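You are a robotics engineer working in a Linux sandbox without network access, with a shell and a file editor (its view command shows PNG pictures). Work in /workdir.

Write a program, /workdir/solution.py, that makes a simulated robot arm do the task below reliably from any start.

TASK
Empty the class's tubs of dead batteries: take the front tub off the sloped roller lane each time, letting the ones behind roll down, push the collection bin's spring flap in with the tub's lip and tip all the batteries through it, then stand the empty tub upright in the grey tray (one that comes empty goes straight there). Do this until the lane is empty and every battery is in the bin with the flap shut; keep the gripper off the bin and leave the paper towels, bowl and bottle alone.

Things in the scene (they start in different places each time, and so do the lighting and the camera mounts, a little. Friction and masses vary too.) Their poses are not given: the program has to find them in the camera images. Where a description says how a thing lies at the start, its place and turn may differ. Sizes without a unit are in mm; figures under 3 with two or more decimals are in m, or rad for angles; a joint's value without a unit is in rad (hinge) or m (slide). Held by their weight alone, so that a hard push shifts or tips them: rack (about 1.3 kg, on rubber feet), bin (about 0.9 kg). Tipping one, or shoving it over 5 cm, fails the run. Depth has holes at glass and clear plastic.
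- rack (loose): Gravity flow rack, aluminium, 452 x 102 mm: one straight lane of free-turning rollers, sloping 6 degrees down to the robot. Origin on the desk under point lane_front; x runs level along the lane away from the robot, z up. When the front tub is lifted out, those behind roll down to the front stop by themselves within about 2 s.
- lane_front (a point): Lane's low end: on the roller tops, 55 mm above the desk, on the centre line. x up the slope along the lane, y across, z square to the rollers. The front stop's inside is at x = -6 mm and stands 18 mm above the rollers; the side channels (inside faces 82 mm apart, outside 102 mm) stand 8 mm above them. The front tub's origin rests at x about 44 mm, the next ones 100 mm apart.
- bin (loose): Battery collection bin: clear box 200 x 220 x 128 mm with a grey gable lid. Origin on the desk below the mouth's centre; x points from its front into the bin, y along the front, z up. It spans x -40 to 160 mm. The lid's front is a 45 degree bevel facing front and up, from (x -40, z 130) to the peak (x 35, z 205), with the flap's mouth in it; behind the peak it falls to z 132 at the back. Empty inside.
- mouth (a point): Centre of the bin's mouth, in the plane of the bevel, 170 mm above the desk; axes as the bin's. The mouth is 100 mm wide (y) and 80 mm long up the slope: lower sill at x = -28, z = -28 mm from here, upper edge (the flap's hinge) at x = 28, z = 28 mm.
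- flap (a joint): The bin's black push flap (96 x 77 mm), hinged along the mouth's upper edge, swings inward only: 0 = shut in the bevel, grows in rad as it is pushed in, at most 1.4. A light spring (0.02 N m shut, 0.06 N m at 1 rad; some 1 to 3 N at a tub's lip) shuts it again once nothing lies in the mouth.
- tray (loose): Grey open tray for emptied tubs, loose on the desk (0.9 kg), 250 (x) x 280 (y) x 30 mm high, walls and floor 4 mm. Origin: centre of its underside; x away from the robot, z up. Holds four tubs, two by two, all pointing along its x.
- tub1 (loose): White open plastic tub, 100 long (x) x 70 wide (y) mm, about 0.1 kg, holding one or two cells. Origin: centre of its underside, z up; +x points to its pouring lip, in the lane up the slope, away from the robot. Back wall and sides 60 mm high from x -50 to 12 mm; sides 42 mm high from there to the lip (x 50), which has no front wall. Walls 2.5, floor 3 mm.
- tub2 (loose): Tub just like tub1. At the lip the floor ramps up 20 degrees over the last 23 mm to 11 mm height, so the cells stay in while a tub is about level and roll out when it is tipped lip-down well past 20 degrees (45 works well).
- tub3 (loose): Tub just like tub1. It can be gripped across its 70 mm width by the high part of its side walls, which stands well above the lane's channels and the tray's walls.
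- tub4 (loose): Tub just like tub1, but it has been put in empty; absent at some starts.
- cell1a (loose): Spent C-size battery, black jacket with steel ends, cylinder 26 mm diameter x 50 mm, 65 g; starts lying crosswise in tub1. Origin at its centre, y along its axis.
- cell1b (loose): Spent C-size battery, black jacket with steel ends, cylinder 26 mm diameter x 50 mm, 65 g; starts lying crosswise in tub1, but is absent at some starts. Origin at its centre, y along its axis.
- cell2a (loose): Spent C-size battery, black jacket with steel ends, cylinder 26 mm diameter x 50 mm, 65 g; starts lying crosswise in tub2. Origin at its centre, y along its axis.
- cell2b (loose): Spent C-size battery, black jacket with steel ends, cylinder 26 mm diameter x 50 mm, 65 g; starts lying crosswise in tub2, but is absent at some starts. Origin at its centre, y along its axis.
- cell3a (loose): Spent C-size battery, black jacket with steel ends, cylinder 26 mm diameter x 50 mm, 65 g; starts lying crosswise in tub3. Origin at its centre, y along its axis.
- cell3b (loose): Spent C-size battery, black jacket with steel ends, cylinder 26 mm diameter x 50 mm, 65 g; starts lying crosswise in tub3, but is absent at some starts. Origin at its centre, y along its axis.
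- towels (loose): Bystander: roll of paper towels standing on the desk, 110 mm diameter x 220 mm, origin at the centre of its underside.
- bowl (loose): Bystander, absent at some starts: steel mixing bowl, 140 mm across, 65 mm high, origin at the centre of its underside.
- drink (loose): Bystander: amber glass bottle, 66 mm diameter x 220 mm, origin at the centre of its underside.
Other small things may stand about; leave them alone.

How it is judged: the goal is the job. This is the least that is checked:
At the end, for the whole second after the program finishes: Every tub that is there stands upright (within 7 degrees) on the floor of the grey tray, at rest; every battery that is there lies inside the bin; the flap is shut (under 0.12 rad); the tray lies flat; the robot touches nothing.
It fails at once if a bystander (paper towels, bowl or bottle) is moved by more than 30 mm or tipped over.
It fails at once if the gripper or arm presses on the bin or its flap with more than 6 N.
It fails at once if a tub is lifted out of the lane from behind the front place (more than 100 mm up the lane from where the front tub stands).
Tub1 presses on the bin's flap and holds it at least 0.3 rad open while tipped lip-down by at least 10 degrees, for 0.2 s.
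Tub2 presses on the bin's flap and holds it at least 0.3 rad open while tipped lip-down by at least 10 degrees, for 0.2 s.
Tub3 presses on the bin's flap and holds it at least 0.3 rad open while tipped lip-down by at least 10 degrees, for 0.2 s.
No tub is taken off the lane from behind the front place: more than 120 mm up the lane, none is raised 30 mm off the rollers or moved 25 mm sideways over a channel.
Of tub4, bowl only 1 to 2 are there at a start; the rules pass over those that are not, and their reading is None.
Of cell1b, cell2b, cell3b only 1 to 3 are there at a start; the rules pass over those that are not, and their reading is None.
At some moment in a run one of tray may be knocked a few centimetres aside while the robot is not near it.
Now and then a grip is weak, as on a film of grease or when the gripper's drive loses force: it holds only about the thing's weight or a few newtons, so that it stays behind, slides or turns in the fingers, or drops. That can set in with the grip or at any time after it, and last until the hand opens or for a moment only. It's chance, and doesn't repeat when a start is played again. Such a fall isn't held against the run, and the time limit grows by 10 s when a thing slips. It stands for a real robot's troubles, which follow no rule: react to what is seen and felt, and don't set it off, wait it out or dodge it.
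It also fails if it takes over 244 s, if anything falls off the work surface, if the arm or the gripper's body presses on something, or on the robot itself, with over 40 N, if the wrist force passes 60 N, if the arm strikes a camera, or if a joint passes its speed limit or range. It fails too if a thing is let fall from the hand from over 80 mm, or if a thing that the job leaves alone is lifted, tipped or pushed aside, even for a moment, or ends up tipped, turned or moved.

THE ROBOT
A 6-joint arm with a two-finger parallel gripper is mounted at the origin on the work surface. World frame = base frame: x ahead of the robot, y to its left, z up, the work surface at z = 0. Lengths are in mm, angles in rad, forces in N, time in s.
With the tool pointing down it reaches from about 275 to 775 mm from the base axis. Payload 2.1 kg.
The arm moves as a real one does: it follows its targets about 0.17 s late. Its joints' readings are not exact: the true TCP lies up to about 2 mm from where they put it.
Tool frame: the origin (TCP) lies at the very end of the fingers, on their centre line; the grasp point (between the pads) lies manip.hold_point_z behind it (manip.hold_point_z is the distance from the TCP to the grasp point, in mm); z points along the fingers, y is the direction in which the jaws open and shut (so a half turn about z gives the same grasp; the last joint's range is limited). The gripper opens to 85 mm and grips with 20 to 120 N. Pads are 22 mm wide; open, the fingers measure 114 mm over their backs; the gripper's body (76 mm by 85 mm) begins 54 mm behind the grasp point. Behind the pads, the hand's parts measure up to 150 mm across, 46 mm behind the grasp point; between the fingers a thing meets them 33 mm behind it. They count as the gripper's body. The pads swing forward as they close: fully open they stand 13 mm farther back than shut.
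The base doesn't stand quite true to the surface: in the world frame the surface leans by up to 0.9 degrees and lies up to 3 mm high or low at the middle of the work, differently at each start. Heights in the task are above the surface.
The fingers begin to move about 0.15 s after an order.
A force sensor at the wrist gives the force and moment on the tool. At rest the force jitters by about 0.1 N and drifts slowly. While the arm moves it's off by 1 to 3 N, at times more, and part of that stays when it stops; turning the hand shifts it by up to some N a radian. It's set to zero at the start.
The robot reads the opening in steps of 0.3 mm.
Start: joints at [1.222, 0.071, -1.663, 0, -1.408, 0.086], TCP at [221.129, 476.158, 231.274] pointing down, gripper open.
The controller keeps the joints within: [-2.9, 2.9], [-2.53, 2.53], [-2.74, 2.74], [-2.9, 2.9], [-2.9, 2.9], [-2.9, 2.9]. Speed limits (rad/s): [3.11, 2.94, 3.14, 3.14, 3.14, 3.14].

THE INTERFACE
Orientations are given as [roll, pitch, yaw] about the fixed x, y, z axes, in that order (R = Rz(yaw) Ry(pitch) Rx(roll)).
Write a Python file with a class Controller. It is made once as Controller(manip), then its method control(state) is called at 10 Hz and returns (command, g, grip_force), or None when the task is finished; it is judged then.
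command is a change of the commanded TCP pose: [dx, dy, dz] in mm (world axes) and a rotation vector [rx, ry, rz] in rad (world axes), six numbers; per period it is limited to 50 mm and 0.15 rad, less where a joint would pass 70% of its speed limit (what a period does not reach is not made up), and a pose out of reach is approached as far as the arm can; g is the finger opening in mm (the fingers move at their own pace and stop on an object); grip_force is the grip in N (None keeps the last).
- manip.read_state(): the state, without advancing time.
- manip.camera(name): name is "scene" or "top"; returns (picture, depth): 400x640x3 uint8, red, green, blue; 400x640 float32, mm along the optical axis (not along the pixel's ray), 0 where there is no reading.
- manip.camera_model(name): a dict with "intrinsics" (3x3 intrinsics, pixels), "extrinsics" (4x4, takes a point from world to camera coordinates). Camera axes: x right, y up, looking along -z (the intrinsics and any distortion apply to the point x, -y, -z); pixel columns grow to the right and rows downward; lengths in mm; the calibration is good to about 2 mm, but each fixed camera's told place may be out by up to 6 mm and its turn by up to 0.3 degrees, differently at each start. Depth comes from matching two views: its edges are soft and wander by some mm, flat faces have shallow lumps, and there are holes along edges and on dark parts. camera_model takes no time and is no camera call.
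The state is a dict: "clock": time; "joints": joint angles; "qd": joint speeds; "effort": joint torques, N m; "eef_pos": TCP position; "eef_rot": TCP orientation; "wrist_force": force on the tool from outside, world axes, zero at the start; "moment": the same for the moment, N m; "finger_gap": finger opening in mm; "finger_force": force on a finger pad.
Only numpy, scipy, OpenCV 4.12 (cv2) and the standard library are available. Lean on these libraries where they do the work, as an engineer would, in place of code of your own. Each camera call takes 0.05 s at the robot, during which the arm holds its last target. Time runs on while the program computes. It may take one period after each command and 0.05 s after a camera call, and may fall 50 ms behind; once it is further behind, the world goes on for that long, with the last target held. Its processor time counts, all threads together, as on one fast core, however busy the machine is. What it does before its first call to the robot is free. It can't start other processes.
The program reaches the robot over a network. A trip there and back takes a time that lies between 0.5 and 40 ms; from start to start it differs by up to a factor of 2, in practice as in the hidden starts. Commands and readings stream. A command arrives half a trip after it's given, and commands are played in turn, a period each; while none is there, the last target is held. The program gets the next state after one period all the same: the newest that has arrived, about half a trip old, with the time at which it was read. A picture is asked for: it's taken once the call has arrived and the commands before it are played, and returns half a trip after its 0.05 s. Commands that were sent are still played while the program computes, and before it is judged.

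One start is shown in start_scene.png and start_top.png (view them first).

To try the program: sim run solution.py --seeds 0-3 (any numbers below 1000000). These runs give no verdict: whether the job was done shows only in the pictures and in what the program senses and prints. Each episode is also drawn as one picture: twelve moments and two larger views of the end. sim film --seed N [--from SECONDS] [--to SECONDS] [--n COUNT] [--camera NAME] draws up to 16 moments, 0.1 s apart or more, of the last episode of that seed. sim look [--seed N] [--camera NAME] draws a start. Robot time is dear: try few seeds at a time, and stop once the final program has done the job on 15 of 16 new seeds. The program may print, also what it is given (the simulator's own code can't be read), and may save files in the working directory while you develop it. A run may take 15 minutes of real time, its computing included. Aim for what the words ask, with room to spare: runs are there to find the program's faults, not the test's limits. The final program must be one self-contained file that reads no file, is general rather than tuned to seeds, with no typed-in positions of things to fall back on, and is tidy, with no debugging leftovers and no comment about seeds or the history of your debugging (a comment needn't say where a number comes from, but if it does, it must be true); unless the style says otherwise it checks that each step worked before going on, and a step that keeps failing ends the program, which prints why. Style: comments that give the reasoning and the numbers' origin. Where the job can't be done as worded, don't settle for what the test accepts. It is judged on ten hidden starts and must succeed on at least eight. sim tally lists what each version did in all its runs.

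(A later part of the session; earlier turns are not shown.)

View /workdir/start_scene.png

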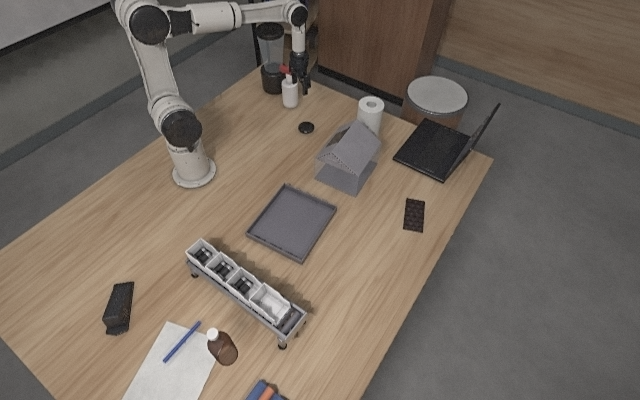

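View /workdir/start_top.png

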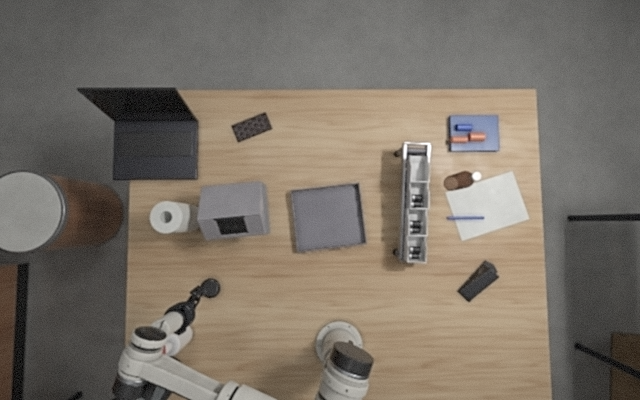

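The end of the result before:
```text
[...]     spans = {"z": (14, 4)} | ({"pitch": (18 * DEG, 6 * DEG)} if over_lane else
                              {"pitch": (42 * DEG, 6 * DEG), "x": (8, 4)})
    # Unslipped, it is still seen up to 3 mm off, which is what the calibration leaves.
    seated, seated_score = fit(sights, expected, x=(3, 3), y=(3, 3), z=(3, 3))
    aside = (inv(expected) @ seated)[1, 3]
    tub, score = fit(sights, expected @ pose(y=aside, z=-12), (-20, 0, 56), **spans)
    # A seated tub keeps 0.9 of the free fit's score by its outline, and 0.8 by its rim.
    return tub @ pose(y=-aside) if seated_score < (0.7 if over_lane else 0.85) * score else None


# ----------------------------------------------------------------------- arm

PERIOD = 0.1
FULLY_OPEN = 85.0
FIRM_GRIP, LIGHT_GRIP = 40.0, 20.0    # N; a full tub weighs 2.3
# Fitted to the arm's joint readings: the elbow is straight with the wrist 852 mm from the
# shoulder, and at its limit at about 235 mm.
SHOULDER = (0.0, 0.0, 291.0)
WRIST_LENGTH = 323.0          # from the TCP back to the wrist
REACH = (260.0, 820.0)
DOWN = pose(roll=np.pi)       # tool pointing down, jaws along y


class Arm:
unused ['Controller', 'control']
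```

```bash
cd /workdir && md5sum solution.py && sim run solution.py --seeds 106-109 2>&1 | tail -80
```

View /workdir/pics/film_43_103.png

```text
ea67968dc27670c15d1de47cc6e727c2  solution.py
seed 106: ran (131.07 s, 6.19 s of it while the program computed)
  peaks (forces smoothed over 0.04 s; joint_speed as a share of its limit): {'wrist_N': 22.09, 'joint_speed': 0.5}
  printed:
      19.5 s  taking a tub from the lane; cells in it: 2
      50.2 s  taking a tub from the lane; cells in it: 2
      79.1 s  taking a tub from the lane; cells in it: 2
     108.7 s  taking a tub from the lane; cells in it: 0
     128.8 s  done: lane empty, 4 empty tubs in the tray, flap shut
seed 107: ran (130.58 s, 6.47 s of it while the program computed)
  peaks (forces smoothed over 0.04 s; joint_speed as a share of its limit): {'wrist_N': 19.65, 'joint_speed': 0.41}
  printed:
      19.7 s  taking a tub from the lane; cells in it: 1
      51.0 s  taking a tub from the lane; cells in it: 2
      81.2 s  taking a tub from the lane; cells in it: 2
     111.0 s  taking a tub from the lane; cells in it: 0
     128.3 s  done: lane empty, 4 empty tubs in the tray, flap shut
seed 108: ran (126.33 s, 6.38 s of it while the program computed)
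  peaks (forces smoothed over 0.04 s; joint_speed as a share of its limit): {'wrist_N': 20.94, 'joint_speed': 0.5}
  printed:
      19.0 s  taking a tub from the lane; cells in it: 2
      49.1 s  taking a tub from the lane; cells in it: 2
      78.4 s  taking a tub from the lane; cells in it: 2
     106.9 s  taking a tub from the lane; cells in it: 0
     124.0 s  done: lane empty, 4 empty tubs in the tray, flap shut
seed 109: ran (130.26 s, 6.24 s of it while the program computed)
  peaks (forces smoothed over 0.04 s; joint_speed as a share of its limit): {'wrist_N': 18.82, 'joint_speed': 0.5}
  printed:
      18.4 s  taking a tub from the lane; cells in it: 2
      49.0 s  taking a tub from the lane; cells in it: 2
      78.3 s  taking a tub from the lane; cells in it: 2
     107.9 s  taking a tub from the lane; cells in it: 0
     127.9 s  done: lane empty, 4 empty tubs in the tray, flap shut
seed 106 drawn, picture: /workdir/pics/film_47_106.png
seed 107 drawn, picture: /workdir/pics/film_47_107.png
seed 108 drawn, picture: /workdir/pics/film_47_108.png
seed 109 drawn, picture: /workdir/pics/film_47_109.png
4 run
```

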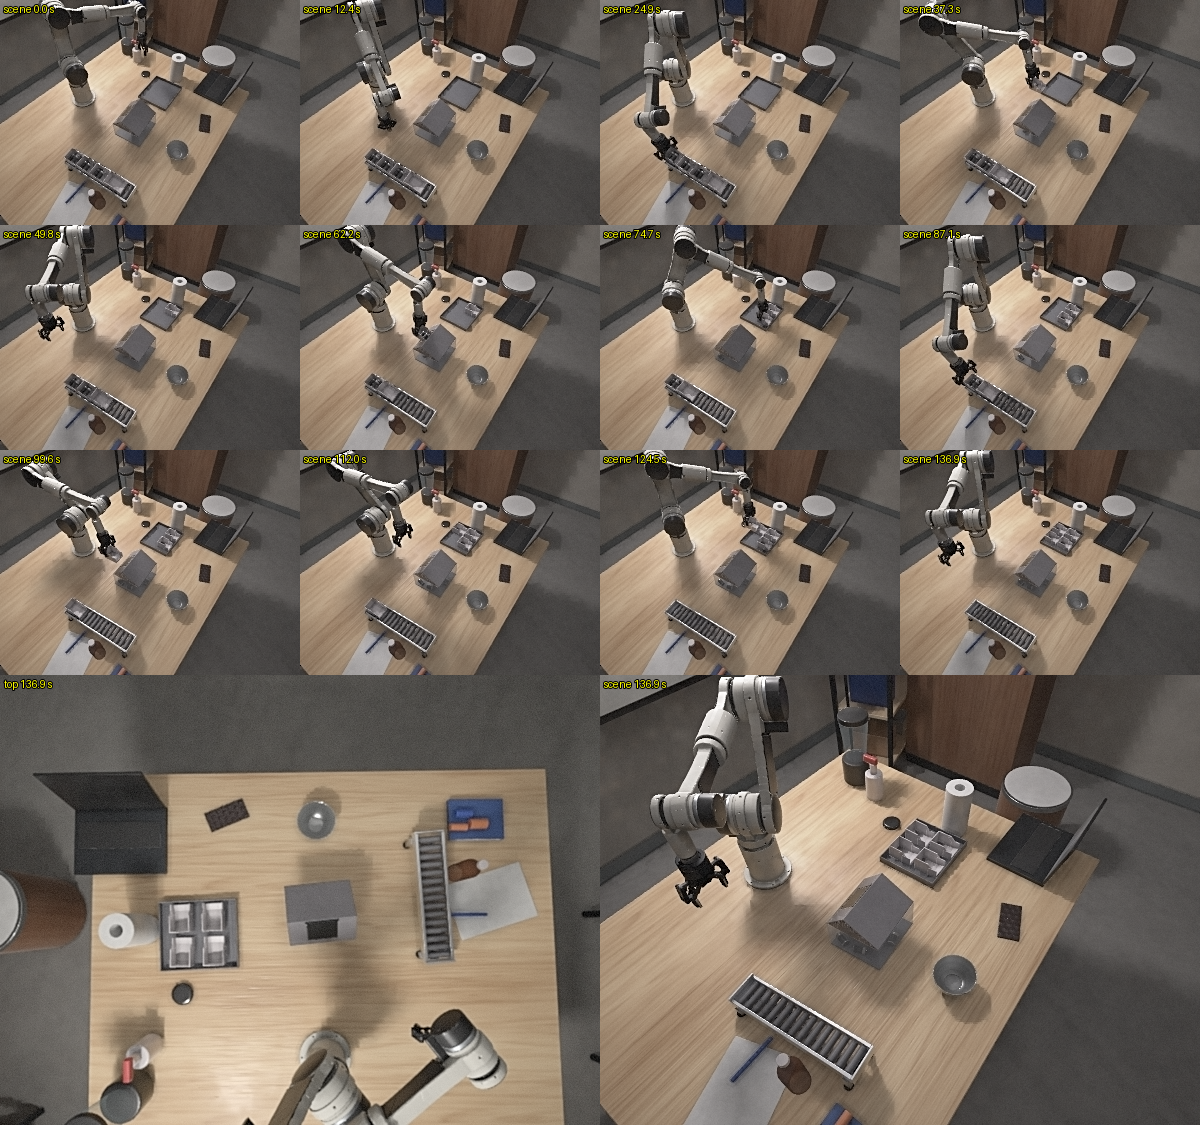

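```bash
cd /workdir && sim run solution.py --seeds 110-113 2>&1 | tail -80
```

```bash
cd /workdir && cat > ends.py <<'E'
import sys,glob,cv2,numpy as np
rows=[]
for s in sys.argv[2:]:
    f=sorted(glob.glob(f'pics/film_*_{s}.png'),key=lambda p:int(p.split('_')[1]))[-1]
    im=cv2.imread(f)[675:].copy()
    cv2.putText(im,s,(100,25),0,.9,(0,255,255),2)
    rows.append(im)
cv2.imwrite(sys.argv[1],np.vstack(rows))
E
python3 ends.py e1.png 104 105 106; python3 ends.py e2.png 107 108 109
```

View /workdir/e1.png

View /workdir/e2.png

```text
seed 110: ran (111.03 s, 5.18 s of it while the program computed)
  peaks (forces smoothed over 0.04 s; joint_speed as a share of its limit): {'wrist_N': 24.11, 'joint_speed': 0.5}
  printed:
      17.7 s  taking a tub from the lane; cells in it: 1
      49.1 s  taking a tub from the lane; cells in it: 2
      78.8 s  taking a tub from the lane; cells in it: 1
     108.8 s  done: lane empty, 3 empty tubs in the tray, flap shut
seed 111: ran (128.37 s, 5.98 s of it while the program computed)
  peaks (forces smoothed over 0.04 s; joint_speed as a share of its limit): {'wrist_N': 21.84, 'joint_speed': 0.5}
  printed:
      16.7 s  taking a tub from the lane; cells in it: 2
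      47.4 s  taking a tub from the lane; cells in it: 1
      76.5 s  taking a tub from the lane; cells in it: 2
     106.0 s  taking a tub from the lane; cells in it: 0
     126.1 s  done: lane empty, 4 empty tubs in the tray, flap shut
seed 112: ran (166.0 s, 8.52 s of it while the program computed)
  peaks (forces smoothed over 0.04 s; joint_speed as a share of its limit): {'wrist_N': 47.3, 'joint_speed': 0.53}
  printed:
      18.9 s  taking a tub from the lane; cells in it: 2
      35.6 s  the tub has shifted in the fingers
      40.6 s  the hand bumped into something
      44.7 s  the hand bumped into something
      48.8 s  taking a tub from the desk; cells in it: 1
      84.8 s  taking a tub from the lane; cells in it: 2
     114.3 s  taking a tub from the lane; cells in it: 1
     143.5 s  taking a tub from the lane; cells in it: 0
     163.7 s  done: lane empty, 4 empty tubs in the tray, flap shut
seed 113: ran (128.76 s, 6.14 s of it while the program computed)
  peaks (forces smoothed over 0.04 s; joint_speed as a share of its limit): {'wrist_N': 26.9, 'joint_speed': 0.5}
  printed:
      18.8 s  taking a tub from the lane; cells in it: 2
      49.2 s  taking a tub from the lane; cells in it: 2
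      79.4 s  taking a tub from the lane; cells in it: 2
     108.8 s  taking a tub from the lane; cells in it: 0
     126.4 s  done: lane empty, 4 empty tubs in the tray, flap shut
seed 110 drawn, picture: /workdir/pics/film_51_110.png
seed 111 drawn, picture: /workdir/pics/film_51_111.png
seed 112 drawn, picture: /workdir/pics/film_51_112.png
seed 113 drawn, picture: /workdir/pics/film_51_113.png
4 run
```

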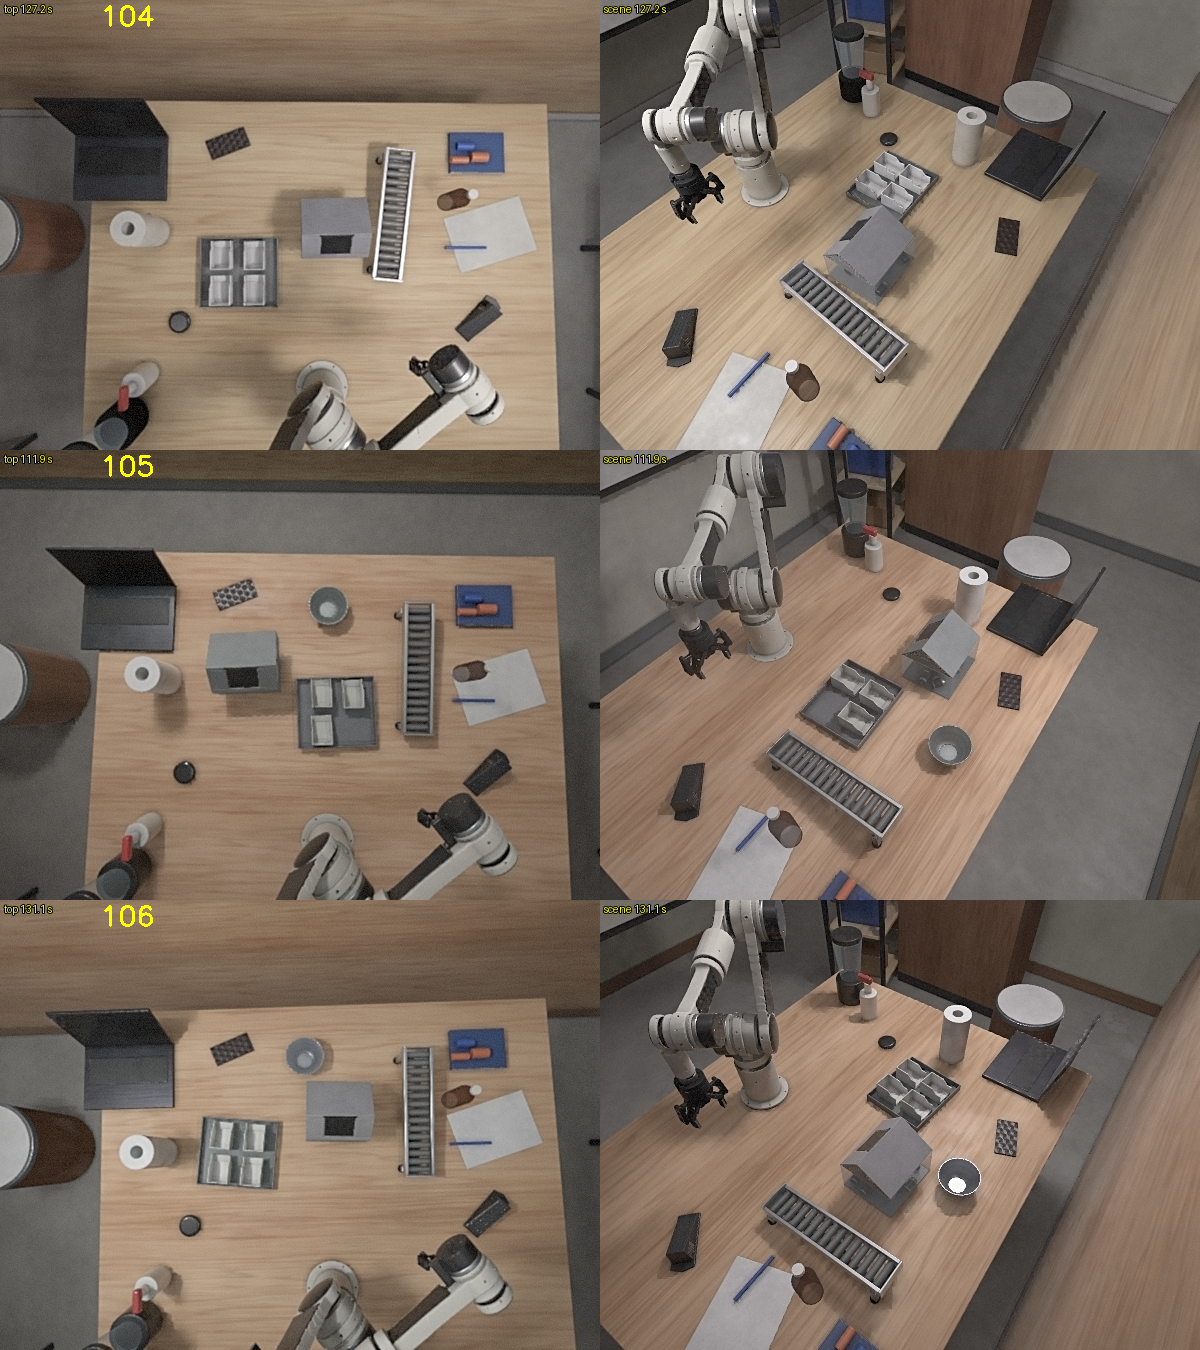

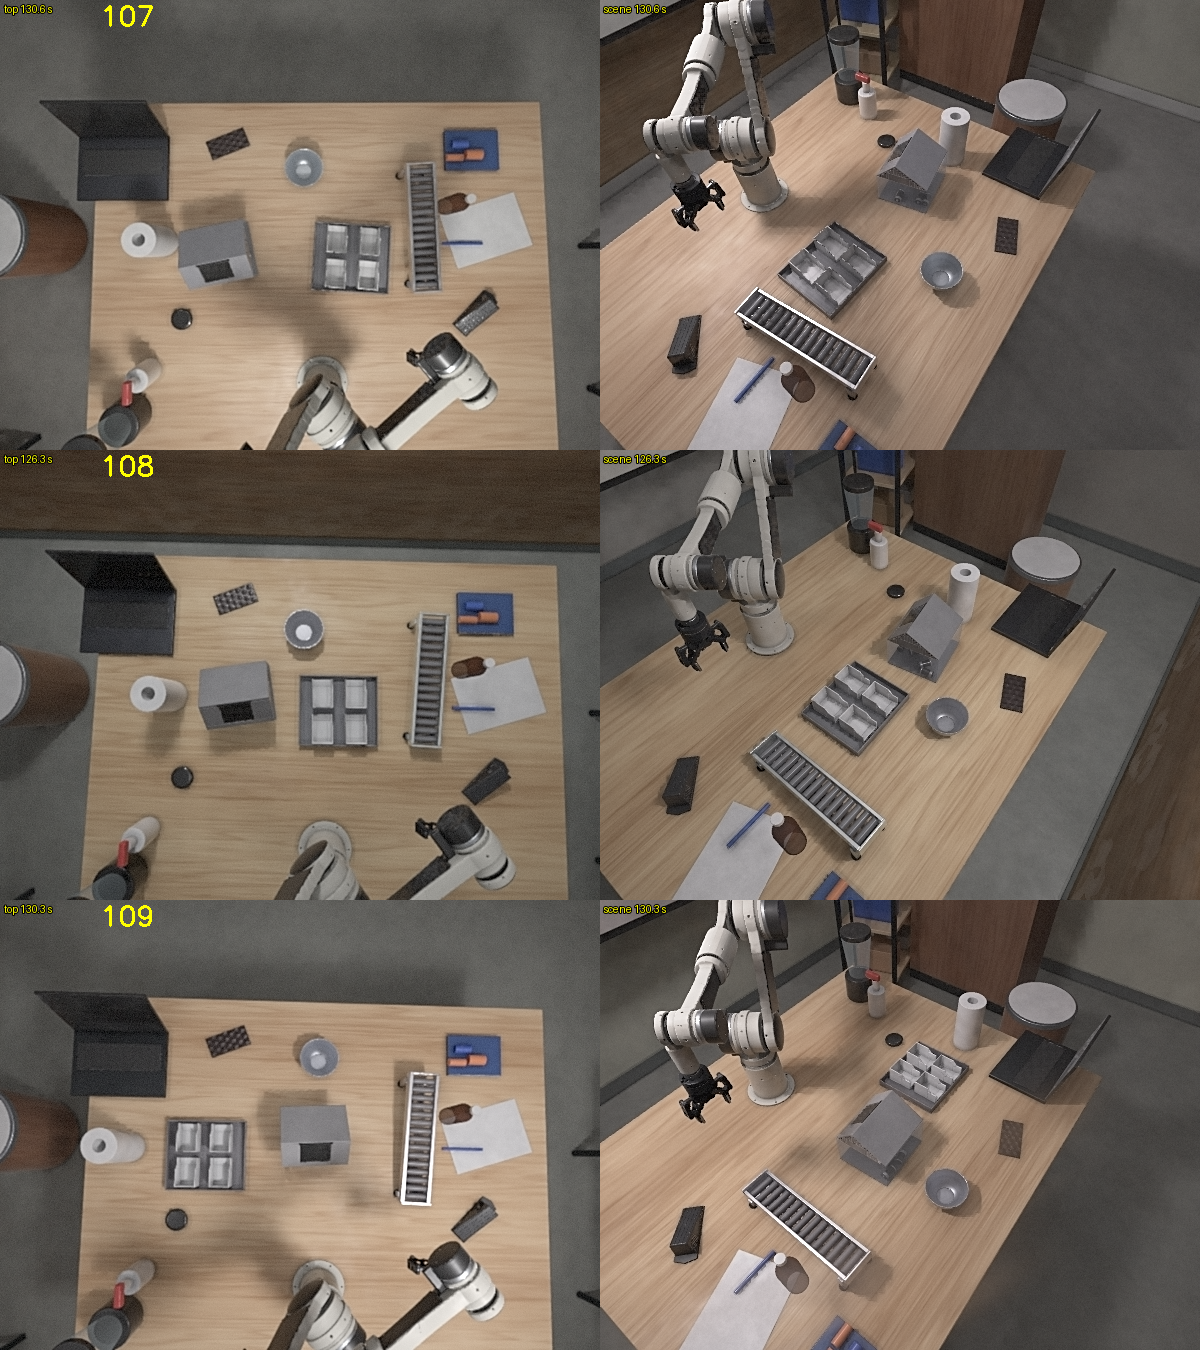

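View /workdir/pics/film_51_112.png

```bash
cd /workdir && sim film --seed 112 --from 29 --to 51 --n 16 --camera scene; sim film --seed 112 --from 29 --to 51 --n 16 --camera top; cat part_job.py
```

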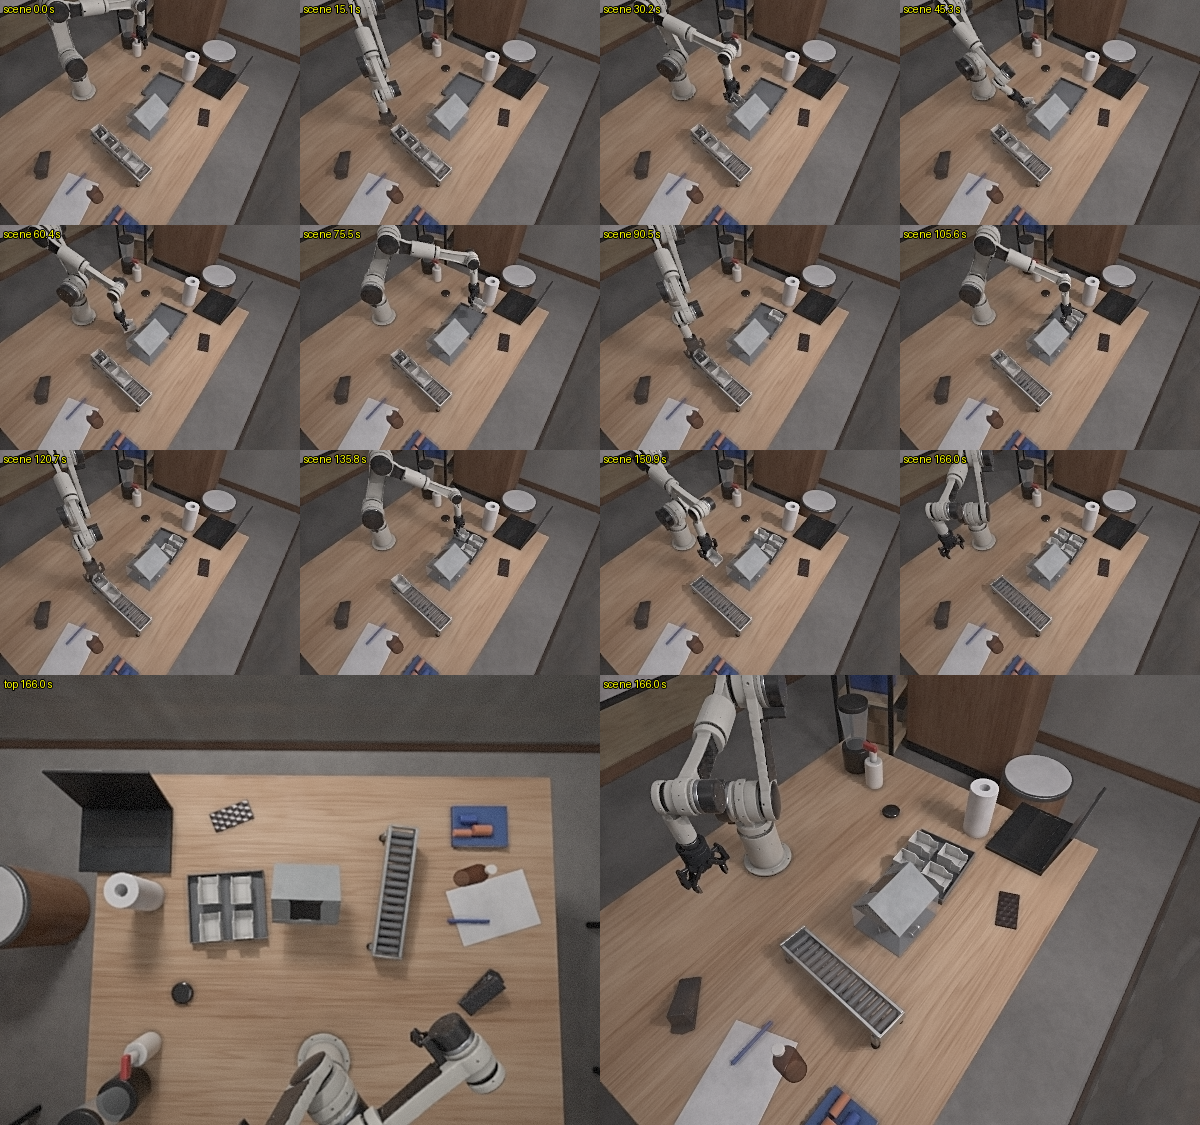

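```text
picture: /workdir/pics/part_3_112.png
picture: /workdir/pics/part_4_112.png


# ---------------------------------------------------------------------- desk

@dataclass(eq=False)
class Tub:
    pose: np.ndarray
    cells: int = 0
    # "lane": at the front place. "tray": in one of the tray's four places.
    # "desk": standing anywhere else. "fallen": not standing.
    where: str = "desk"


@dataclass(eq=False)
class Cell:
    pose: np.ndarray              # on the surface under its middle, x along its axis


class Desk:
    """Where things are, brought up to date by each survey."""

    def __init__(self, views):
        self.first = views
        self.bin = find_bin(views)
        self.lane = find_lane(views, self.bin)
        self.tray = find_tray(views)
        self.tub_count = sum(self.lane_places(views))
        self.cell_count = sum(count_cells(views, refit_tub(views, self.lane @ pose(x=i * TUB_LENGTH)))
                              for i in range(self.tub_count))
        self.in_lane = self.tub_count
        self.front = None
        self.tubs = []            # those off the lane
        self.cells = []           # spilt ones
        self.flap_open = False
        # The bystanders. Rack, bin and tray are left out together with their smeared edges,
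        # to be drawn in from their poses; only the towels and the bottle are taller than those.
        big = (footprint(self.bin, *BIN_EXTENT) | footprint(self.lane, *RACK_EXTENT)
               | self.tray_footprint(0))
        heights = np.nan_to_num(views["top"].heights)
        self.bystanders = np.where(grown(big, 9) & (heights < 210) | ~views["top"].raised, 0, heights)

    def tray_footprint(self, inset):
        return footprint(self.tray, *((inset - half, half - inset) for half in TRAY_HALF))

    def lane_places(self, views):
        return [stands_at(views, self.lane @ pose(x=i * TUB_LENGTH)) for i in range(4)]

    def heights(self, without=None, queue_from=50):
        """Height map of everything but one thing. The lane counts as full from `queue_from` on."""
        heights = self.bystanders.copy()
        rack_x = (MAP_XY - self.lane[:2, 3]) @ self.lane[:2, 0]
        rack_top = self.lane[2, 3] + rack_x * np.tan(LANE_SLOPE) + 18
        # Boxes as (area, top). All the lid but its low front edge counts as high as its peak;
        # the rack counts as high as its front stop, and the queue as high as the tubs' backs.
        parts = [(footprint(self.bin, *BIN_EXTENT), 135),
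                 (footprint(self.bin, (-32, 160), BIN_EXTENT[1]), 205),
                 (footprint(self.lane, *RACK_EXTENT), rack_top),
                 (footprint(self.lane, (queue_from, 350), (-41, 41)), rack_top + 42),
                 (self.tray_footprint(-2), TRAY_FLOOR),
                 (self.tray_footprint(-2) & ~self.tray_footprint(5), TRAY_HEIGHT)]
        for tub in filter(None, [*self.tubs, self.front]):
            if tub is not without:
                corners = apply(tub.pose, TUB_CORNERS)
                area = hull_mask(heights.shape, np.c_[map_index(corners)[::-1]], 0)
                parts.append((area, corners[:, 2].max()))
        parts += [(footprint(cell.pose, (-25, 25), (-13, 13)), cell.pose[2, 3] + CELL_DIAMETER)
                  for cell in self.cells if cell is not without]
        for area, top in parts:
            heights = np.maximum(heights, area * top)
        return heights

    def follow_tray(self, views):
        """Find the tray again, and the tubs in it, which slide a little when it is knocked."""
        before, self.tray = self.tray, find_tray(views, self.tray)
        if np.linalg.norm(self.tray[:2, 3] - before[:2, 3]) > 8:
            for tub in self.tubs:
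                if tub.where == "tray":
                    tub.pose = refit_tub(views, self.tray @ inv(before) @ tub.pose, 18)

    def survey(self, views, after_trouble):
        self.bin = find_bin(views)
        self.flap_open = flap_is_open(views, self.bin)
        self.follow_tray(views)
        places = self.lane_places(views)
        self.in_lane = sum(places)
        self.front = None
        if places[0]:
            front = find_front_tub(views, self.lane)
            self.front = Tub(front, count_cells(views, front), "lane")
        # Tubs that were set down properly are where they were put; all others are searched for.
        self.tubs = [self.standing(views, refit_tub(views, tub.pose, 12)) for tub in self.tubs
                     if tub.where != "fallen"]
        self.tubs = [tub for tub in self.tubs if looks_right(views, tub.pose)]
        while self.in_lane + len(self.tubs) < self.tub_count:
            tub = self.find_stray_tub(views)
            if tub is None:
                break
            self.tubs.append(tub)
        if after_trouble and self.front and not looks_right(views, self.front.pose):
            cloud = views["top"].cloud.reshape(-1, 3)
            over_place = (np.abs(apply(inv(self.lane), cloud) - (-30, 0, 75)) < (55, 70, 50)).all(1)
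            self.front = self.identify(views, cloud[over_place], self.front) or self.front
        self.cells = self.find_cells(views)

    def standing(self, views, tub):
        local = inv(self.tray) @ tub
        inside = (np.abs(apply(local, TUB_CORNERS)[:, :2]) < np.add(TRAY_HALF, 2)).all()
        # One that lies askew or astride two places would leave no room for the others.
        in_line = abs(yaw_of(local)) < 15 * DEG and abs(local[0, 3]) > 42 and abs(local[1, 3]) > 36
        return Tub(tub, count_cells(views, tub), "tray" if inside and in_line else "desk")

    def known_pixels(self, view):
        """Pixels of the tubs already found, with 3 to spare for the depth's soft edges."""
        mask = np.zeros(view.depth.shape, bool)
        for tub in self.tubs:
            mask |= hull_mask(mask.shape, view.camera.project(apply(tub.pose, TUB_CORNERS))[0], 3)
        return mask

    def risen(self, views, name):
        """Pixels off rack and roof that are clearly nearer than at first, and not yet explained."""
        view, first = views[name], self.first[name]
        # The nearest of each pixel's neighbours allows for edges that wander.
        before = cv2.erode(np.where(first.depth > 0, first.depth, 1e5).astype(np.float32),
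                           np.ones((3, 3), np.uint8))
        open_desk = ~(footprint(self.lane, *RACK_EXTENT) | footprint(self.bin, (30, 175), (-125, 125)))
        open_desk[[0, -1]] = open_desk[:, [0, -1]] = False      # what is off the map lands here
        return ((view.depth > 0) & (before - view.depth > 11) & open_desk[map_index(view.cloud)]
                & ~view.near_arm & ~first.near_arm & ~self.known_pixels(view))

    def find_stray_tub(self, views):
        """Look for a tub where new points are thickest above the height of a lying cell.

        Both cameras are needed: from straight above, thin walls hardly show in the depth.
        """
        points = np.vstack([view.cloud[self.risen(views, name) & (view.cloud[..., 2] > 28)]
                            for name, view in views.items()])
        counts = np.zeros(MAP_XY.shape[:2], np.float32)
        np.add.at(counts, map_index(points), 1)
        density = cv2.GaussianBlur(counts, (0, 0), 25 / MAP_STEP)
        peak = MAP_XY[np.unravel_index(density.argmax(), density.shape)]
        points = points[np.linalg.norm(points[:, :2] - peak, axis=1) < 85]
        return self.identify(views, points) if len(points) > 30 else None

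    def identify(self, views, points, likely=None):
        """The tub that these points belong to, or None if no tub fits them."""
        middle, top = np.percentile(points[:, :2], (5, 95), axis=0).mean(0), np.percentile(points[:, 2], 97)
        # Rack, bin and the tubs farther up the lane must not be taken for parts of this one.
        others = self.heights(without=self.front, queue_from=10)
        sights = []
        for view in views.values():
            ignore = self.known_pixels(view) | (view.cloud[..., 2] < others[map_index(view.cloud)] + 4)
            sights.append((view, TubShape(view, (*middle, top - 30), 95, ignore)))
        tub, score = find_fallen_tub(sights, middle, top)
        if score < TUB_SHAPE_SCORE:
            return None
        if tub[2, 2] < np.cos(45 * DEG):
            return Tub(tub, where="fallen")
        if likely is None:
            level = pose(*apply(tub, TUB_CENTRE)[:2], self.floor_at(tub[:2, 3]), yaw_of(tub))
            likely = self.standing(views, refit_tub(views, level, 15, 16))
        # Depth alone tilts a standing tub by up to 18 degrees; its rim is far more exact.
        sights += [(view, TUB_RIM) for view in views.values()]
        tub, score = fit_freely(sights, tub)
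        stands = tub[2, 2] > np.cos(8 * DEG) and abs(tub[2, 3] - likely.pose[2, 3]) < 8
        if stands or rate(sights, likely.pose[None])[0] > 0.8 * score:
            return likely
        return Tub(tub, where="fallen")

    def floor_at(self, xy):
        return TRAY_FLOOR * self.tray_footprint(0)[map_index(xy)]

    def find_cells(self, views):
        cloud = views["top"].cloud
        risen = self.risen(views, "top") & (cloud[..., 2] > 14) & (cloud[..., 2] < 60)
        # A cell covers 6 by 12 pixels. Opening by 3 removes wandering edges and the tray's rim.
        solid = cv2.morphologyEx(risen.astype(np.uint8), cv2.MORPH_OPEN, np.ones((3, 3), np.uint8))
        count, labels = cv2.connectedComponents(solid)
        cells = []
        for blob in (cloud[labels == label] for label in range(1, count)):
            if len(blob) < 28 or np.percentile(blob[:, 2], 80) < 20:
                continue
            middle = blob[:, :2].mean(0)
            axis = np.linalg.svd(blob[:, :2] - middle, full_matrices=False)[2][0]
            reach = ((blob[:, :2] - middle) @ axis).max()
            if reach > 40:        # two lying end to end: take the one at this end
                middle = middle + (reach - CELL_LENGTH / 2) * axis
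            cells.append(Cell(pose(*middle, self.floor_at(middle), np.arctan2(axis[1], axis[0]))))
        return cells

    def free_slot(self):
        """A free place in the tray. The far row goes first, as the hand leans over the near one."""
        others = [apply(inv(self.tray) @ tub.pose, TUB_CORNERS) for tub in self.tubs if tub.where == "tray"]
        # Columns at +-58 leave the open fingers (+-57) 21 mm from the walls.
        for row, y in itertools.product((1, -1), (58, -58)):
            # The free stretch from the end wall (inside at 121) to the nearest tub in the column.
            in_column = [(corners[:, 0] * row).max() for corners in others
                         if corners[:, 1].min() < y + 52 and corners[:, 1].max() > y - 52]
            limit = max(in_column, default=-121.0)
            if 121 - limit > TUB_LENGTH + 6:
                return self.tray @ pose(row * max(61, (121 + limit) / 2), y, TRAY_FLOOR)
        return None

    def clear_spots(self, near):
        """Places on the bare desk to set a tub down, roomy and near ones first."""
        room = clearance_map(self.heights() > 0)
        # Far enough out to be grasped again, and not hidden by the parked arm.
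        spots = [around_base(radius, b * DEG) for radius in range(340, 601, 20) for b in range(-35, 61, 5)]
        spots = [spot for spot in spots if room[map_index(spot[:2, 3])] > 70]
        return sorted(spots, key=lambda spot: 0.05 * np.linalg.norm(spot[:2, 3] - near[:2, 3])
                      - min(room[map_index(spot[:2, 3])], 120))


# --------------------------------------------------------------------- grips

def grip_at(x, z, lean):
    """The tool in a tub's frame, with the pads' centres on its side walls at (x, z).

    70 mm open, the pads stand about 8 mm back from their shut place 18.7 mm behind the TCP.
    """
    return pose(x=x, z=z, pitch=-lean) @ pose(z=-26.0) @ DOWN


EITHER_WAY = (pose(), pose(yaw=np.pi))    # half a turn about the tool's axis is the same grasp
CARRY_PITCH = -5 * DEG        # lip up, so that the cells stay at the back wall
CARRY_HEIGHT = SILL[2] + 12   # the height at which a tub enters the mouth
TRIAL_LIFT = 24.0             # the pads (32 mm down the walls) stay on a tub that stays behind
CREEP = {"speed": 9.0, "limit": 5.0}    # about 3 mm of overrun if it meets something
TRAVEL_HEIGHT = 270.0         # of the empty hand: over the 220 mm bystanders
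# The pads sit over the centre of mass of a full tub (x about -18, from the sizes and masses),
# so that a weak grip has little reason to turn it. Leaning back by 8 degrees keeps the hand
# some 15 mm off the lid while pouring, and still suits a tray that is close to the base.
GRIP_X, GRIP_Z, LEAST_LEAN = -20.0, 46.0, 8


def pouring_arc(bin_pose, last_pitch):
    """Poses of a tub that tips about the sill, from level to `last_pitch` degrees.

    Up to 45 degrees the 38 mm of low wall are inside, which opens the flap to about 1 rad,
    and the underside clears the sill by 12 mm. Beyond that the hinge comes round to the
    high walls and the fingers, so the tub draws back and closer to the sill.
    """
    arc = []
    for pitch in np.linspace(0, last_pitch, 11):
        depth, gap = np.interp(pitch, (45, 70), (38, 12)), np.interp(pitch, (45, 70), (12, 7))
        arc.append(bin_pose @ pose(*SILL, pitch=pitch * DEG) @ pose(x=depth - TUB_LENGTH / 2, z=gap))
    return arc


def plan_pour(bin_pose, steep):
    """The grip and the arc for a pour. A far bin takes more lean, to keep the wrist in reach.

    Cells lying crosswise roll out at 45 degrees. Those that a fall has turned lengthwise
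    stay, and need a steep pour, for which the hand must hold the tub farther back.
    """
    for last_pitch in range(70 if steep else 45, 39, -5):
        arc = pouring_arc(bin_pose, last_pitch)
        for lean in range(LEAST_LEAN, 25, 2):
            grip = grip_at(-33.0 if last_pitch > 45 else GRIP_X, GRIP_Z, lean * DEG)
            if all(reachable(tub @ grip) for tub in arc):
                return grip, arc
    raise GiveUp("the bin is out of reach")


def rescue_grips(tub):
    """Ways to pick up a tub however it lies, best first: (grip, width, attitude at release).

    The hand tilts by 40 to 50 degrees at most. A tub that this does not bring upright is
    let go past its tipping point, and falls the rest of the way or on to its back wall.
    """
    up = tub[2, :3]
    if abs(up[1]) > np.cos(45 * DEG):
        # On its side: pinch it between underside and rim, best where the back wall stiffens it.
        # It balances at about 60 degrees of roll; much under 49 a finger would meet the desk.
        side = np.sign(up[1]) * DEG
        return [(pose(x, 0, width / 2, roll=-90 * side) @ pose(z=18, pitch=lean * DEG) @ pose(z=-24) @ DOWN,
                 width, pose(roll=49 * side))
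                for x, width in ((-38, TUB_HEIGHT), (-5, TUB_HEIGHT), (30, 42)) for lean in (0, -20, 20)]
    pitch = wrapped(np.arctan2(-up[0], up[2]) + 70 * DEG) - 70 * DEG     # upside down is -180
< truncated lines 281-392 >
...(self.arm.target, goal))
        corners = plan_route(start[:2, 3], end[:2, 3], np.zeros(MAP_XY.shape[:2], bool), 310) or []
        yield from self.arm.move(start, *along([(*xy, TRAVEL_HEIGHT) for xy in corners], start, end), goal,
                                 speed=400)

    def carry(self, goal):
        """Carry a tub to above the tool pose `goal`: round the tall things, or else over them."""
        arm, desk = self.arm, self.desk
        # The lane's low end is where tubs are lifted from, and they clear it at any carrying height.
        heights = desk.heights() * ~footprint(desk.lane, (-70, 120), (-60, 60))
        bin_corners = apply(desk.bin, box_points((-120,), (-195, -120, 120, 195), (0,)))[:, :2]
        offset = inv(self.grip)
        # The more the hand leans back, the nearer the base its wrist is.
        least_radius = 265 + WRIST_LENGTH * np.sin(np.clip(lean_of(self.grip), 8 * DEG, 25 * DEG))
        for height in (CARRY_HEIGHT, 240.0):
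            start, end = (resting(T @ offset, height) for T in (arm.target, goal))
            corners = plan_route(start[:2, 3], end[:2, 3], heights > height - 15, least_radius, bin_corners)
            if corners is not None:
                break
        else:
            raise GiveUp("there is no clear way to carry the tub")
        start, end = start @ self.grip, end @ self.grip
        # The route is planned for the tub's middle; the TCP follows at its own offset.
        shift = end[:2, 3] - (end @ offset)[:2, 3]
        self.over_home = False
        yield from arm.move(start, *along([(*(xy + shift), end[2, 3]) for xy in corners], start, end),
                            speed=250)

    def check_seat(self, views=None, over_lane=False):
        """Make sure that the tub has neither slid nor turned in the fingers."""
        tool = self.arm.tool
        tub = find_held_tub(views or self.look(1), tool @ inv(self.grip), over_lane)
        if tub is not None:
            self.grip = inv(tub) @ tool
            raise Trouble("the tub has shifted in the fingers")

    def pick_up(self, tub, grip, width):
        arm, desk = self.arm, self.desk
        tool = tub.pose @ grip
        arm.opening = FULLY_OPEN
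        yield from self.travel(tool @ pose(z=-75))
        if self.failures or tub.where != "lane":
            # Its pose is less sure, so the fingertips creep past the rim, 27 mm before the goal.
            yield from arm.move(tool @ pose(z=-40), speed=70)
            yield from arm.move(tool @ pose(z=-15), **CREEP)
        yield from arm.move(tool, speed=70)
        yield from arm.grasp(width - 5, width + 5)
        self.grip, self.over_home = grip, True
        if tub is desk.front:
            desk.front = None
        else:
            desk.tubs.remove(tub)
        # In the lane the lift also eases the tub 2 mm off the front stop.
        raised = tub.pose @ pose(x=2, z=TRIAL_LIFT) if tub.where == "lane" else pose(z=TRIAL_LIFT) @ tub.pose
        yield from arm.move(raised @ grip, speed=80)

    def set_down(self, place, doubt):
        """Lower the tub on to `place`, feeling for it over the last `doubt` mm, and let go.

        Returns whether it came to rest at the expected height.
        """
        arm = self.arm
        tool = place @ self.grip
        if arm.target[2, 3] > tool[2, 3] + 60:
            yield from arm.move(at_height(tool, arm.target[2, 3]), pose(z=doubt + 30) @ tool, speed=200)
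        # Should it meet something early, a light grip lets it slide before the force is high.
        arm.grip_force = LIGHT_GRIP
        yield from arm.move(pose(z=doubt) @ tool, speed=50)
        contact = yield from self.land(doubt + 6)
        return contact is not None and abs(contact[2, 3] - tool[2, 3]) < 4

    def land(self, distance):
        """Creep down until the tub rests, let go and draw back; the tool at contact, or None."""
        arm = self.arm
        # A weak grip slides instead of pressing, so finding no contact is no reason to hold on.
        contact = yield from arm.feel_down(distance)
        yield from arm.fingers(FULLY_OPEN)
        self.grip = None
        yield from arm.move(arm.target @ pose(z=-55), speed=150)
        return contact

    def put_on_desk(self, attitude, doubt):
        """Set the tub down on a clear spot, turned as nearly away from the robot as can be."""
        heights = self.desk.heights()
        for spot in self.desk.clear_spots(self.arm.target):
            for yaw in np.array([0, 45, -45, 90, -90, 135, -135, 180]) * DEG:
                place = resting(spot @ pose(yaw=yaw) @ attitude @ inv(pose(*TUB_CENTRE)))
                tool = place @ self.grip
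                if reachable(tool) and hand_clearance(tool, FULLY_OPEN, heights) > 4:
                    yield from self.carry(tool)
                    yield from self.set_down(place, doubt)
                    return
        raise GiveUp("there is no room to set the tub down")

    # ---- Steps ----

    def pour(self, tub_arc, cells):
        """Push the flap in with the lip, tip the tub about the sill, and back out the same way.

        The tub goes in level, because the cells start to roll as soon as it dips.
        """
        arm = self.arm
        arc = [tub @ self.grip for tub in tub_arc]
        # With the lip 35 mm before the sill, the whole tub is clear of the bin.
        outside = (self.desk.bin @ pose(*SILL, pitch=CARRY_PITCH)
                   @ pose(x=-35 - TUB_LENGTH / 2, z=CARRY_HEIGHT - SILL[2]) @ self.grip)
        yield from self.carry(outside)
        yield from arm.move(outside, speed=100)
        self.check_seat()
        gently = {"speed": 75, "limit": 8.0}      # the flap takes 1 to 3 N
        try:
            yield from arm.move(arc[0], **gently)
            yield from arm.move(*arc, turn=0.6, **gently)
            yield from arm.wait(1.0)
            self.poured += cells
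        except Trouble:
            if arm.load_width:
                passed = [tool for tool in arc if tool[2, 0] >= arm.target[2, 0]]
                yield from arm.move(*passed[::-1], outside, turn=0.6, speed=60)
            raise
        yield from arm.move(*arc[::-1], outside, turn=0.8, speed=100)
        self.check_seat()
        self.pour_owed = False

    def place_in_tray(self):
        """The next free place, and the tub's pose as it is set down there."""
        place = self.desk.free_slot()
        if place is None:
            raise Trouble("there is no free place in the tray")
        # Close to the base, setting the tub down lip first keeps the wrist farther out.
        for dip in range(0, 25, 3):
            tub = resting(place @ pose(pitch=dip * DEG), TRAY_FLOOR)
            if reachable(tub @ self.grip):
                return place, tub
        raise Trouble("the tray is out of reach")

    def stow(self):
        yield from self.carry(self.place_in_tray()[1] @ self.grip)
        # The tray may have been knocked while the arm was away, so look once it is there.
        views = self.look(2)
        self.check_seat(views)
        self.desk.follow_tray(views)
        place, tub = self.place_in_tray()
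        if (yield from self.set_down(tub, doubt=8)):        # if not, the survey will search for it
            self.desk.tubs.append(Tub(place, where="tray"))

    def empty_and_stow(self, tub, grip, arc):
        self.pour_owed |= tub.cells > 0 or self.desk.flap_open
        self.say(f"taking a tub from the {tub.where}; cells in it: {tub.cells}")
        yield from self.pick_up(tub, grip, TUB_WIDTH)
        if tub.where == "lane":
            self.check_seat(over_lane=True)
        if self.pour_owed:
            yield from self.pour(arc, tub.cells)
        yield from self.stow()

    def rescue(self, tub):
        """Move a tub that the usual grip cannot take to a clear spot, turning it upright."""
        self.say("rescuing a tub that lies awkwardly")
        heights = self.desk.heights(without=tub)
        for (grip, width, attitude), flip in itertools.product(rescue_grips(tub.pose), EITHER_WAY):
            if self.can_take(tub.pose @ grip @ flip, FULLY_OPEN, heights):
                yield from self.pick_up(tub, grip @ flip, width)
                yield from self.put_on_desk(attitude, doubt=12)
                return
        raise Trouble("the hand cannot get at a fallen tub")

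    @staticmethod
    def can_take(tool, opening, heights):
        return reachable(tool) and all(hand_clearance(tool @ pose(z=-back), opening, heights) > 2
                                       for back in (0, 35, 70))

    def cell_grasp(self):
        """A free grasp on a spilt cell, across it or else by its ends: (tool, opening) or None."""
        cells = [(cell, self.desk.heights(without=cell)) for cell in self.desk.cells]
        for (width, turn), tilt, (cell, heights), flip in itertools.product(
                ((CELL_DIAMETER, 0), (CELL_LENGTH, 90)), (0, 25, -25), cells, EITHER_WAY):
            # The fingertips stop about 5 mm above the surface.
            tool = (cell.pose @ pose(z=CELL_DIAMETER / 2, yaw=turn * DEG, pitch=tilt * DEG)
                    @ pose(z=-3 if tilt else -8) @ DOWN @ flip)
            for opening in (width + 22, width + 12):
                if self.can_take(tool, opening, heights):
                    return tool, opening
        return None

    def gather(self, tool, opening, tub):
        """Put a spilt cell into a tub: only a tub may push the flap."""
        arm = self.arm
        self.say("picking up a spilt cell")
        arm.opening = opening
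        yield from self.travel(tool @ pose(z=-70))
        yield from arm.move(tool @ pose(z=-32), speed=70)
        yield from arm.move(tool, **CREEP)
        yield from arm.grasp(CELL_DIAMETER - 6, CELL_LENGTH + 8)
        yield from arm.move(tool @ pose(z=-70), speed=150)
        # The cell goes in crosswise. Held across, the fingers fit inside the tub, over any cell
        # already there; held by its ends, they have to stay above the walls.
        across = arm.load_width < 40
        drop = tub.pose @ pose(-5, 0, 36 if across else 64, yaw=90 * DEG * across) @ DOWN
        drop = min((drop @ flip for flip in EITHER_WAY), key=lambda T: abs(twist(T)))
        yield from self.travel(drop @ pose(z=-50))
        yield from arm.move(drop, speed=60)
        yield from arm.fingers(arm.load_width + 10)
        yield from arm.move(drop @ pose(z=-50), speed=150)

    def next_step(self):
        """The most pressing step, or None if the job is done."""
        desk = self.desk
        strays = [tub for tub in desk.tubs if tub.where != "tray"]
        # Spilt cells go back into a standing tub, if possible the one that is yet to be tipped.
        standing = [tub for tub in strays + desk.tubs if tub.where != "fallen"]
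        grasp = self.cell_grasp()
        if grasp and standing and all(tub.where != "fallen" for tub in strays):
            return self.gather(*grasp, standing[0])
        waiting = strays + [tub for tub in desk.tubs if tub.cells] + ([desk.front] if desk.front else [])
        if not waiting:
            if desk.in_lane:
                return self.fail_after(2.0, "a tub has not rolled down to the front")
            if len(desk.tubs) < desk.tub_count:
                return self.fail_after(0.5, "a tub is missing")
            if desk.cells:
                return self.fail_after(0.5, "the hand cannot get at a spilt cell")
            if not desk.flap_open:
                return None
            waiting = desk.tubs[::-1]             # pushing the flap in again frees what jams it
        return self.step_for(waiting[0])

    def step_for(self, tub):
        desk = self.desk
        if tub.where == "tray":
            self.repours += 1
            if self.repours > self.MAX_FAILURES:
                raise GiveUp("a cell stays in its tub or in the flap, however often it is tipped")
        grip, arc = plan_pour(desk.bin, steep=tub.cells > 0 and tub.where != "lane")
        if not (tub.cells or self.pour_owed or desk.flap_open):
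            grip = grip_at(GRIP_X, GRIP_Z, LEAST_LEAN * DEG)
        if tub.where == "lane" or (tub.where != "fallen"
                                   and self.can_take(tub.pose @ grip, FULLY_OPEN, desk.heights(tub))):
            return self.empty_and_stow(tub, grip, arc)
        return self.rescue(tub)

    def fail_after(self, seconds, reason):
        """Leave things time to come to rest before they are looked at again."""
        yield from self.arm.wait(seconds)
        raise Trouble(reason)

    def free_hand(self):
        """After trouble: set a tub that is still held down safely, and draw back."""
        arm = self.arm
        for _ in range(2):
            if self.grip is None or not arm.load_width:
                break
            try:
                if self.over_home:
                    yield from self.land(TRIAL_LIFT)
                else:
                    # A tub that has turned far is let go as level as the wrist allows.
                    lean = lean_of(self.grip)
                    level = np.clip(0, lean - 40 * DEG, lean + 40 * DEG)
                    yield from self.put_on_desk(pose(pitch=level), doubt=15)
            except Trouble as trouble:
                self.say(trouble)
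        if arm.load_width:
            if arm.target[2, 3] > 80:             # nothing may be let fall from higher
                raise GiveUp("the load cannot be set down")
            yield from arm.fingers(min(arm.load_width + 15, FULLY_OPEN))
        self.grip = None
        if arm.target[2, 3] < TRAVEL_HEIGHT - 1:
            yield from arm.move(arm.target @ pose(z=-50), speed=100)

    def work(self):
        yield from self.calibrate_cameras()
        for _ in range(self.MAX_STEPS):
            yield from self.travel(self.PARK)
            self.arm.opening = FULLY_OPEN
            views = self.look(3)
            self.desk = self.desk or Desk(views)
            self.desk.survey(views, after_trouble=self.failures > 0)
            step = self.next_step()
            if step is None:
                if self.had_trouble and self.poured < self.desk.cell_count:
                    raise GiveUp("the tubs are stowed, but a spilt cell is nowhere to be seen")
                self.say(f"done: lane empty, {len(self.desk.tubs)} empty tubs in the tray, flap shut")
                return
            try:
                yield from step
                self.failures = 0
            except Trouble as trouble:
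                self.say(trouble)
                self.failures += 1
                self.had_trouble = True
                yield from self.free_hand()
                if self.failures == self.MAX_FAILURES:
                    raise GiveUp(f"{self.failures} steps in a row failed; the last time, {trouble}") from None
        raise GiveUp(f"the job is not done after {self.MAX_STEPS} steps")

    def run(self):
        try:
            yield from self.work()
        except (GiveUp, Trouble) as reason:
            self.say(f"giving up: {reason}")
```

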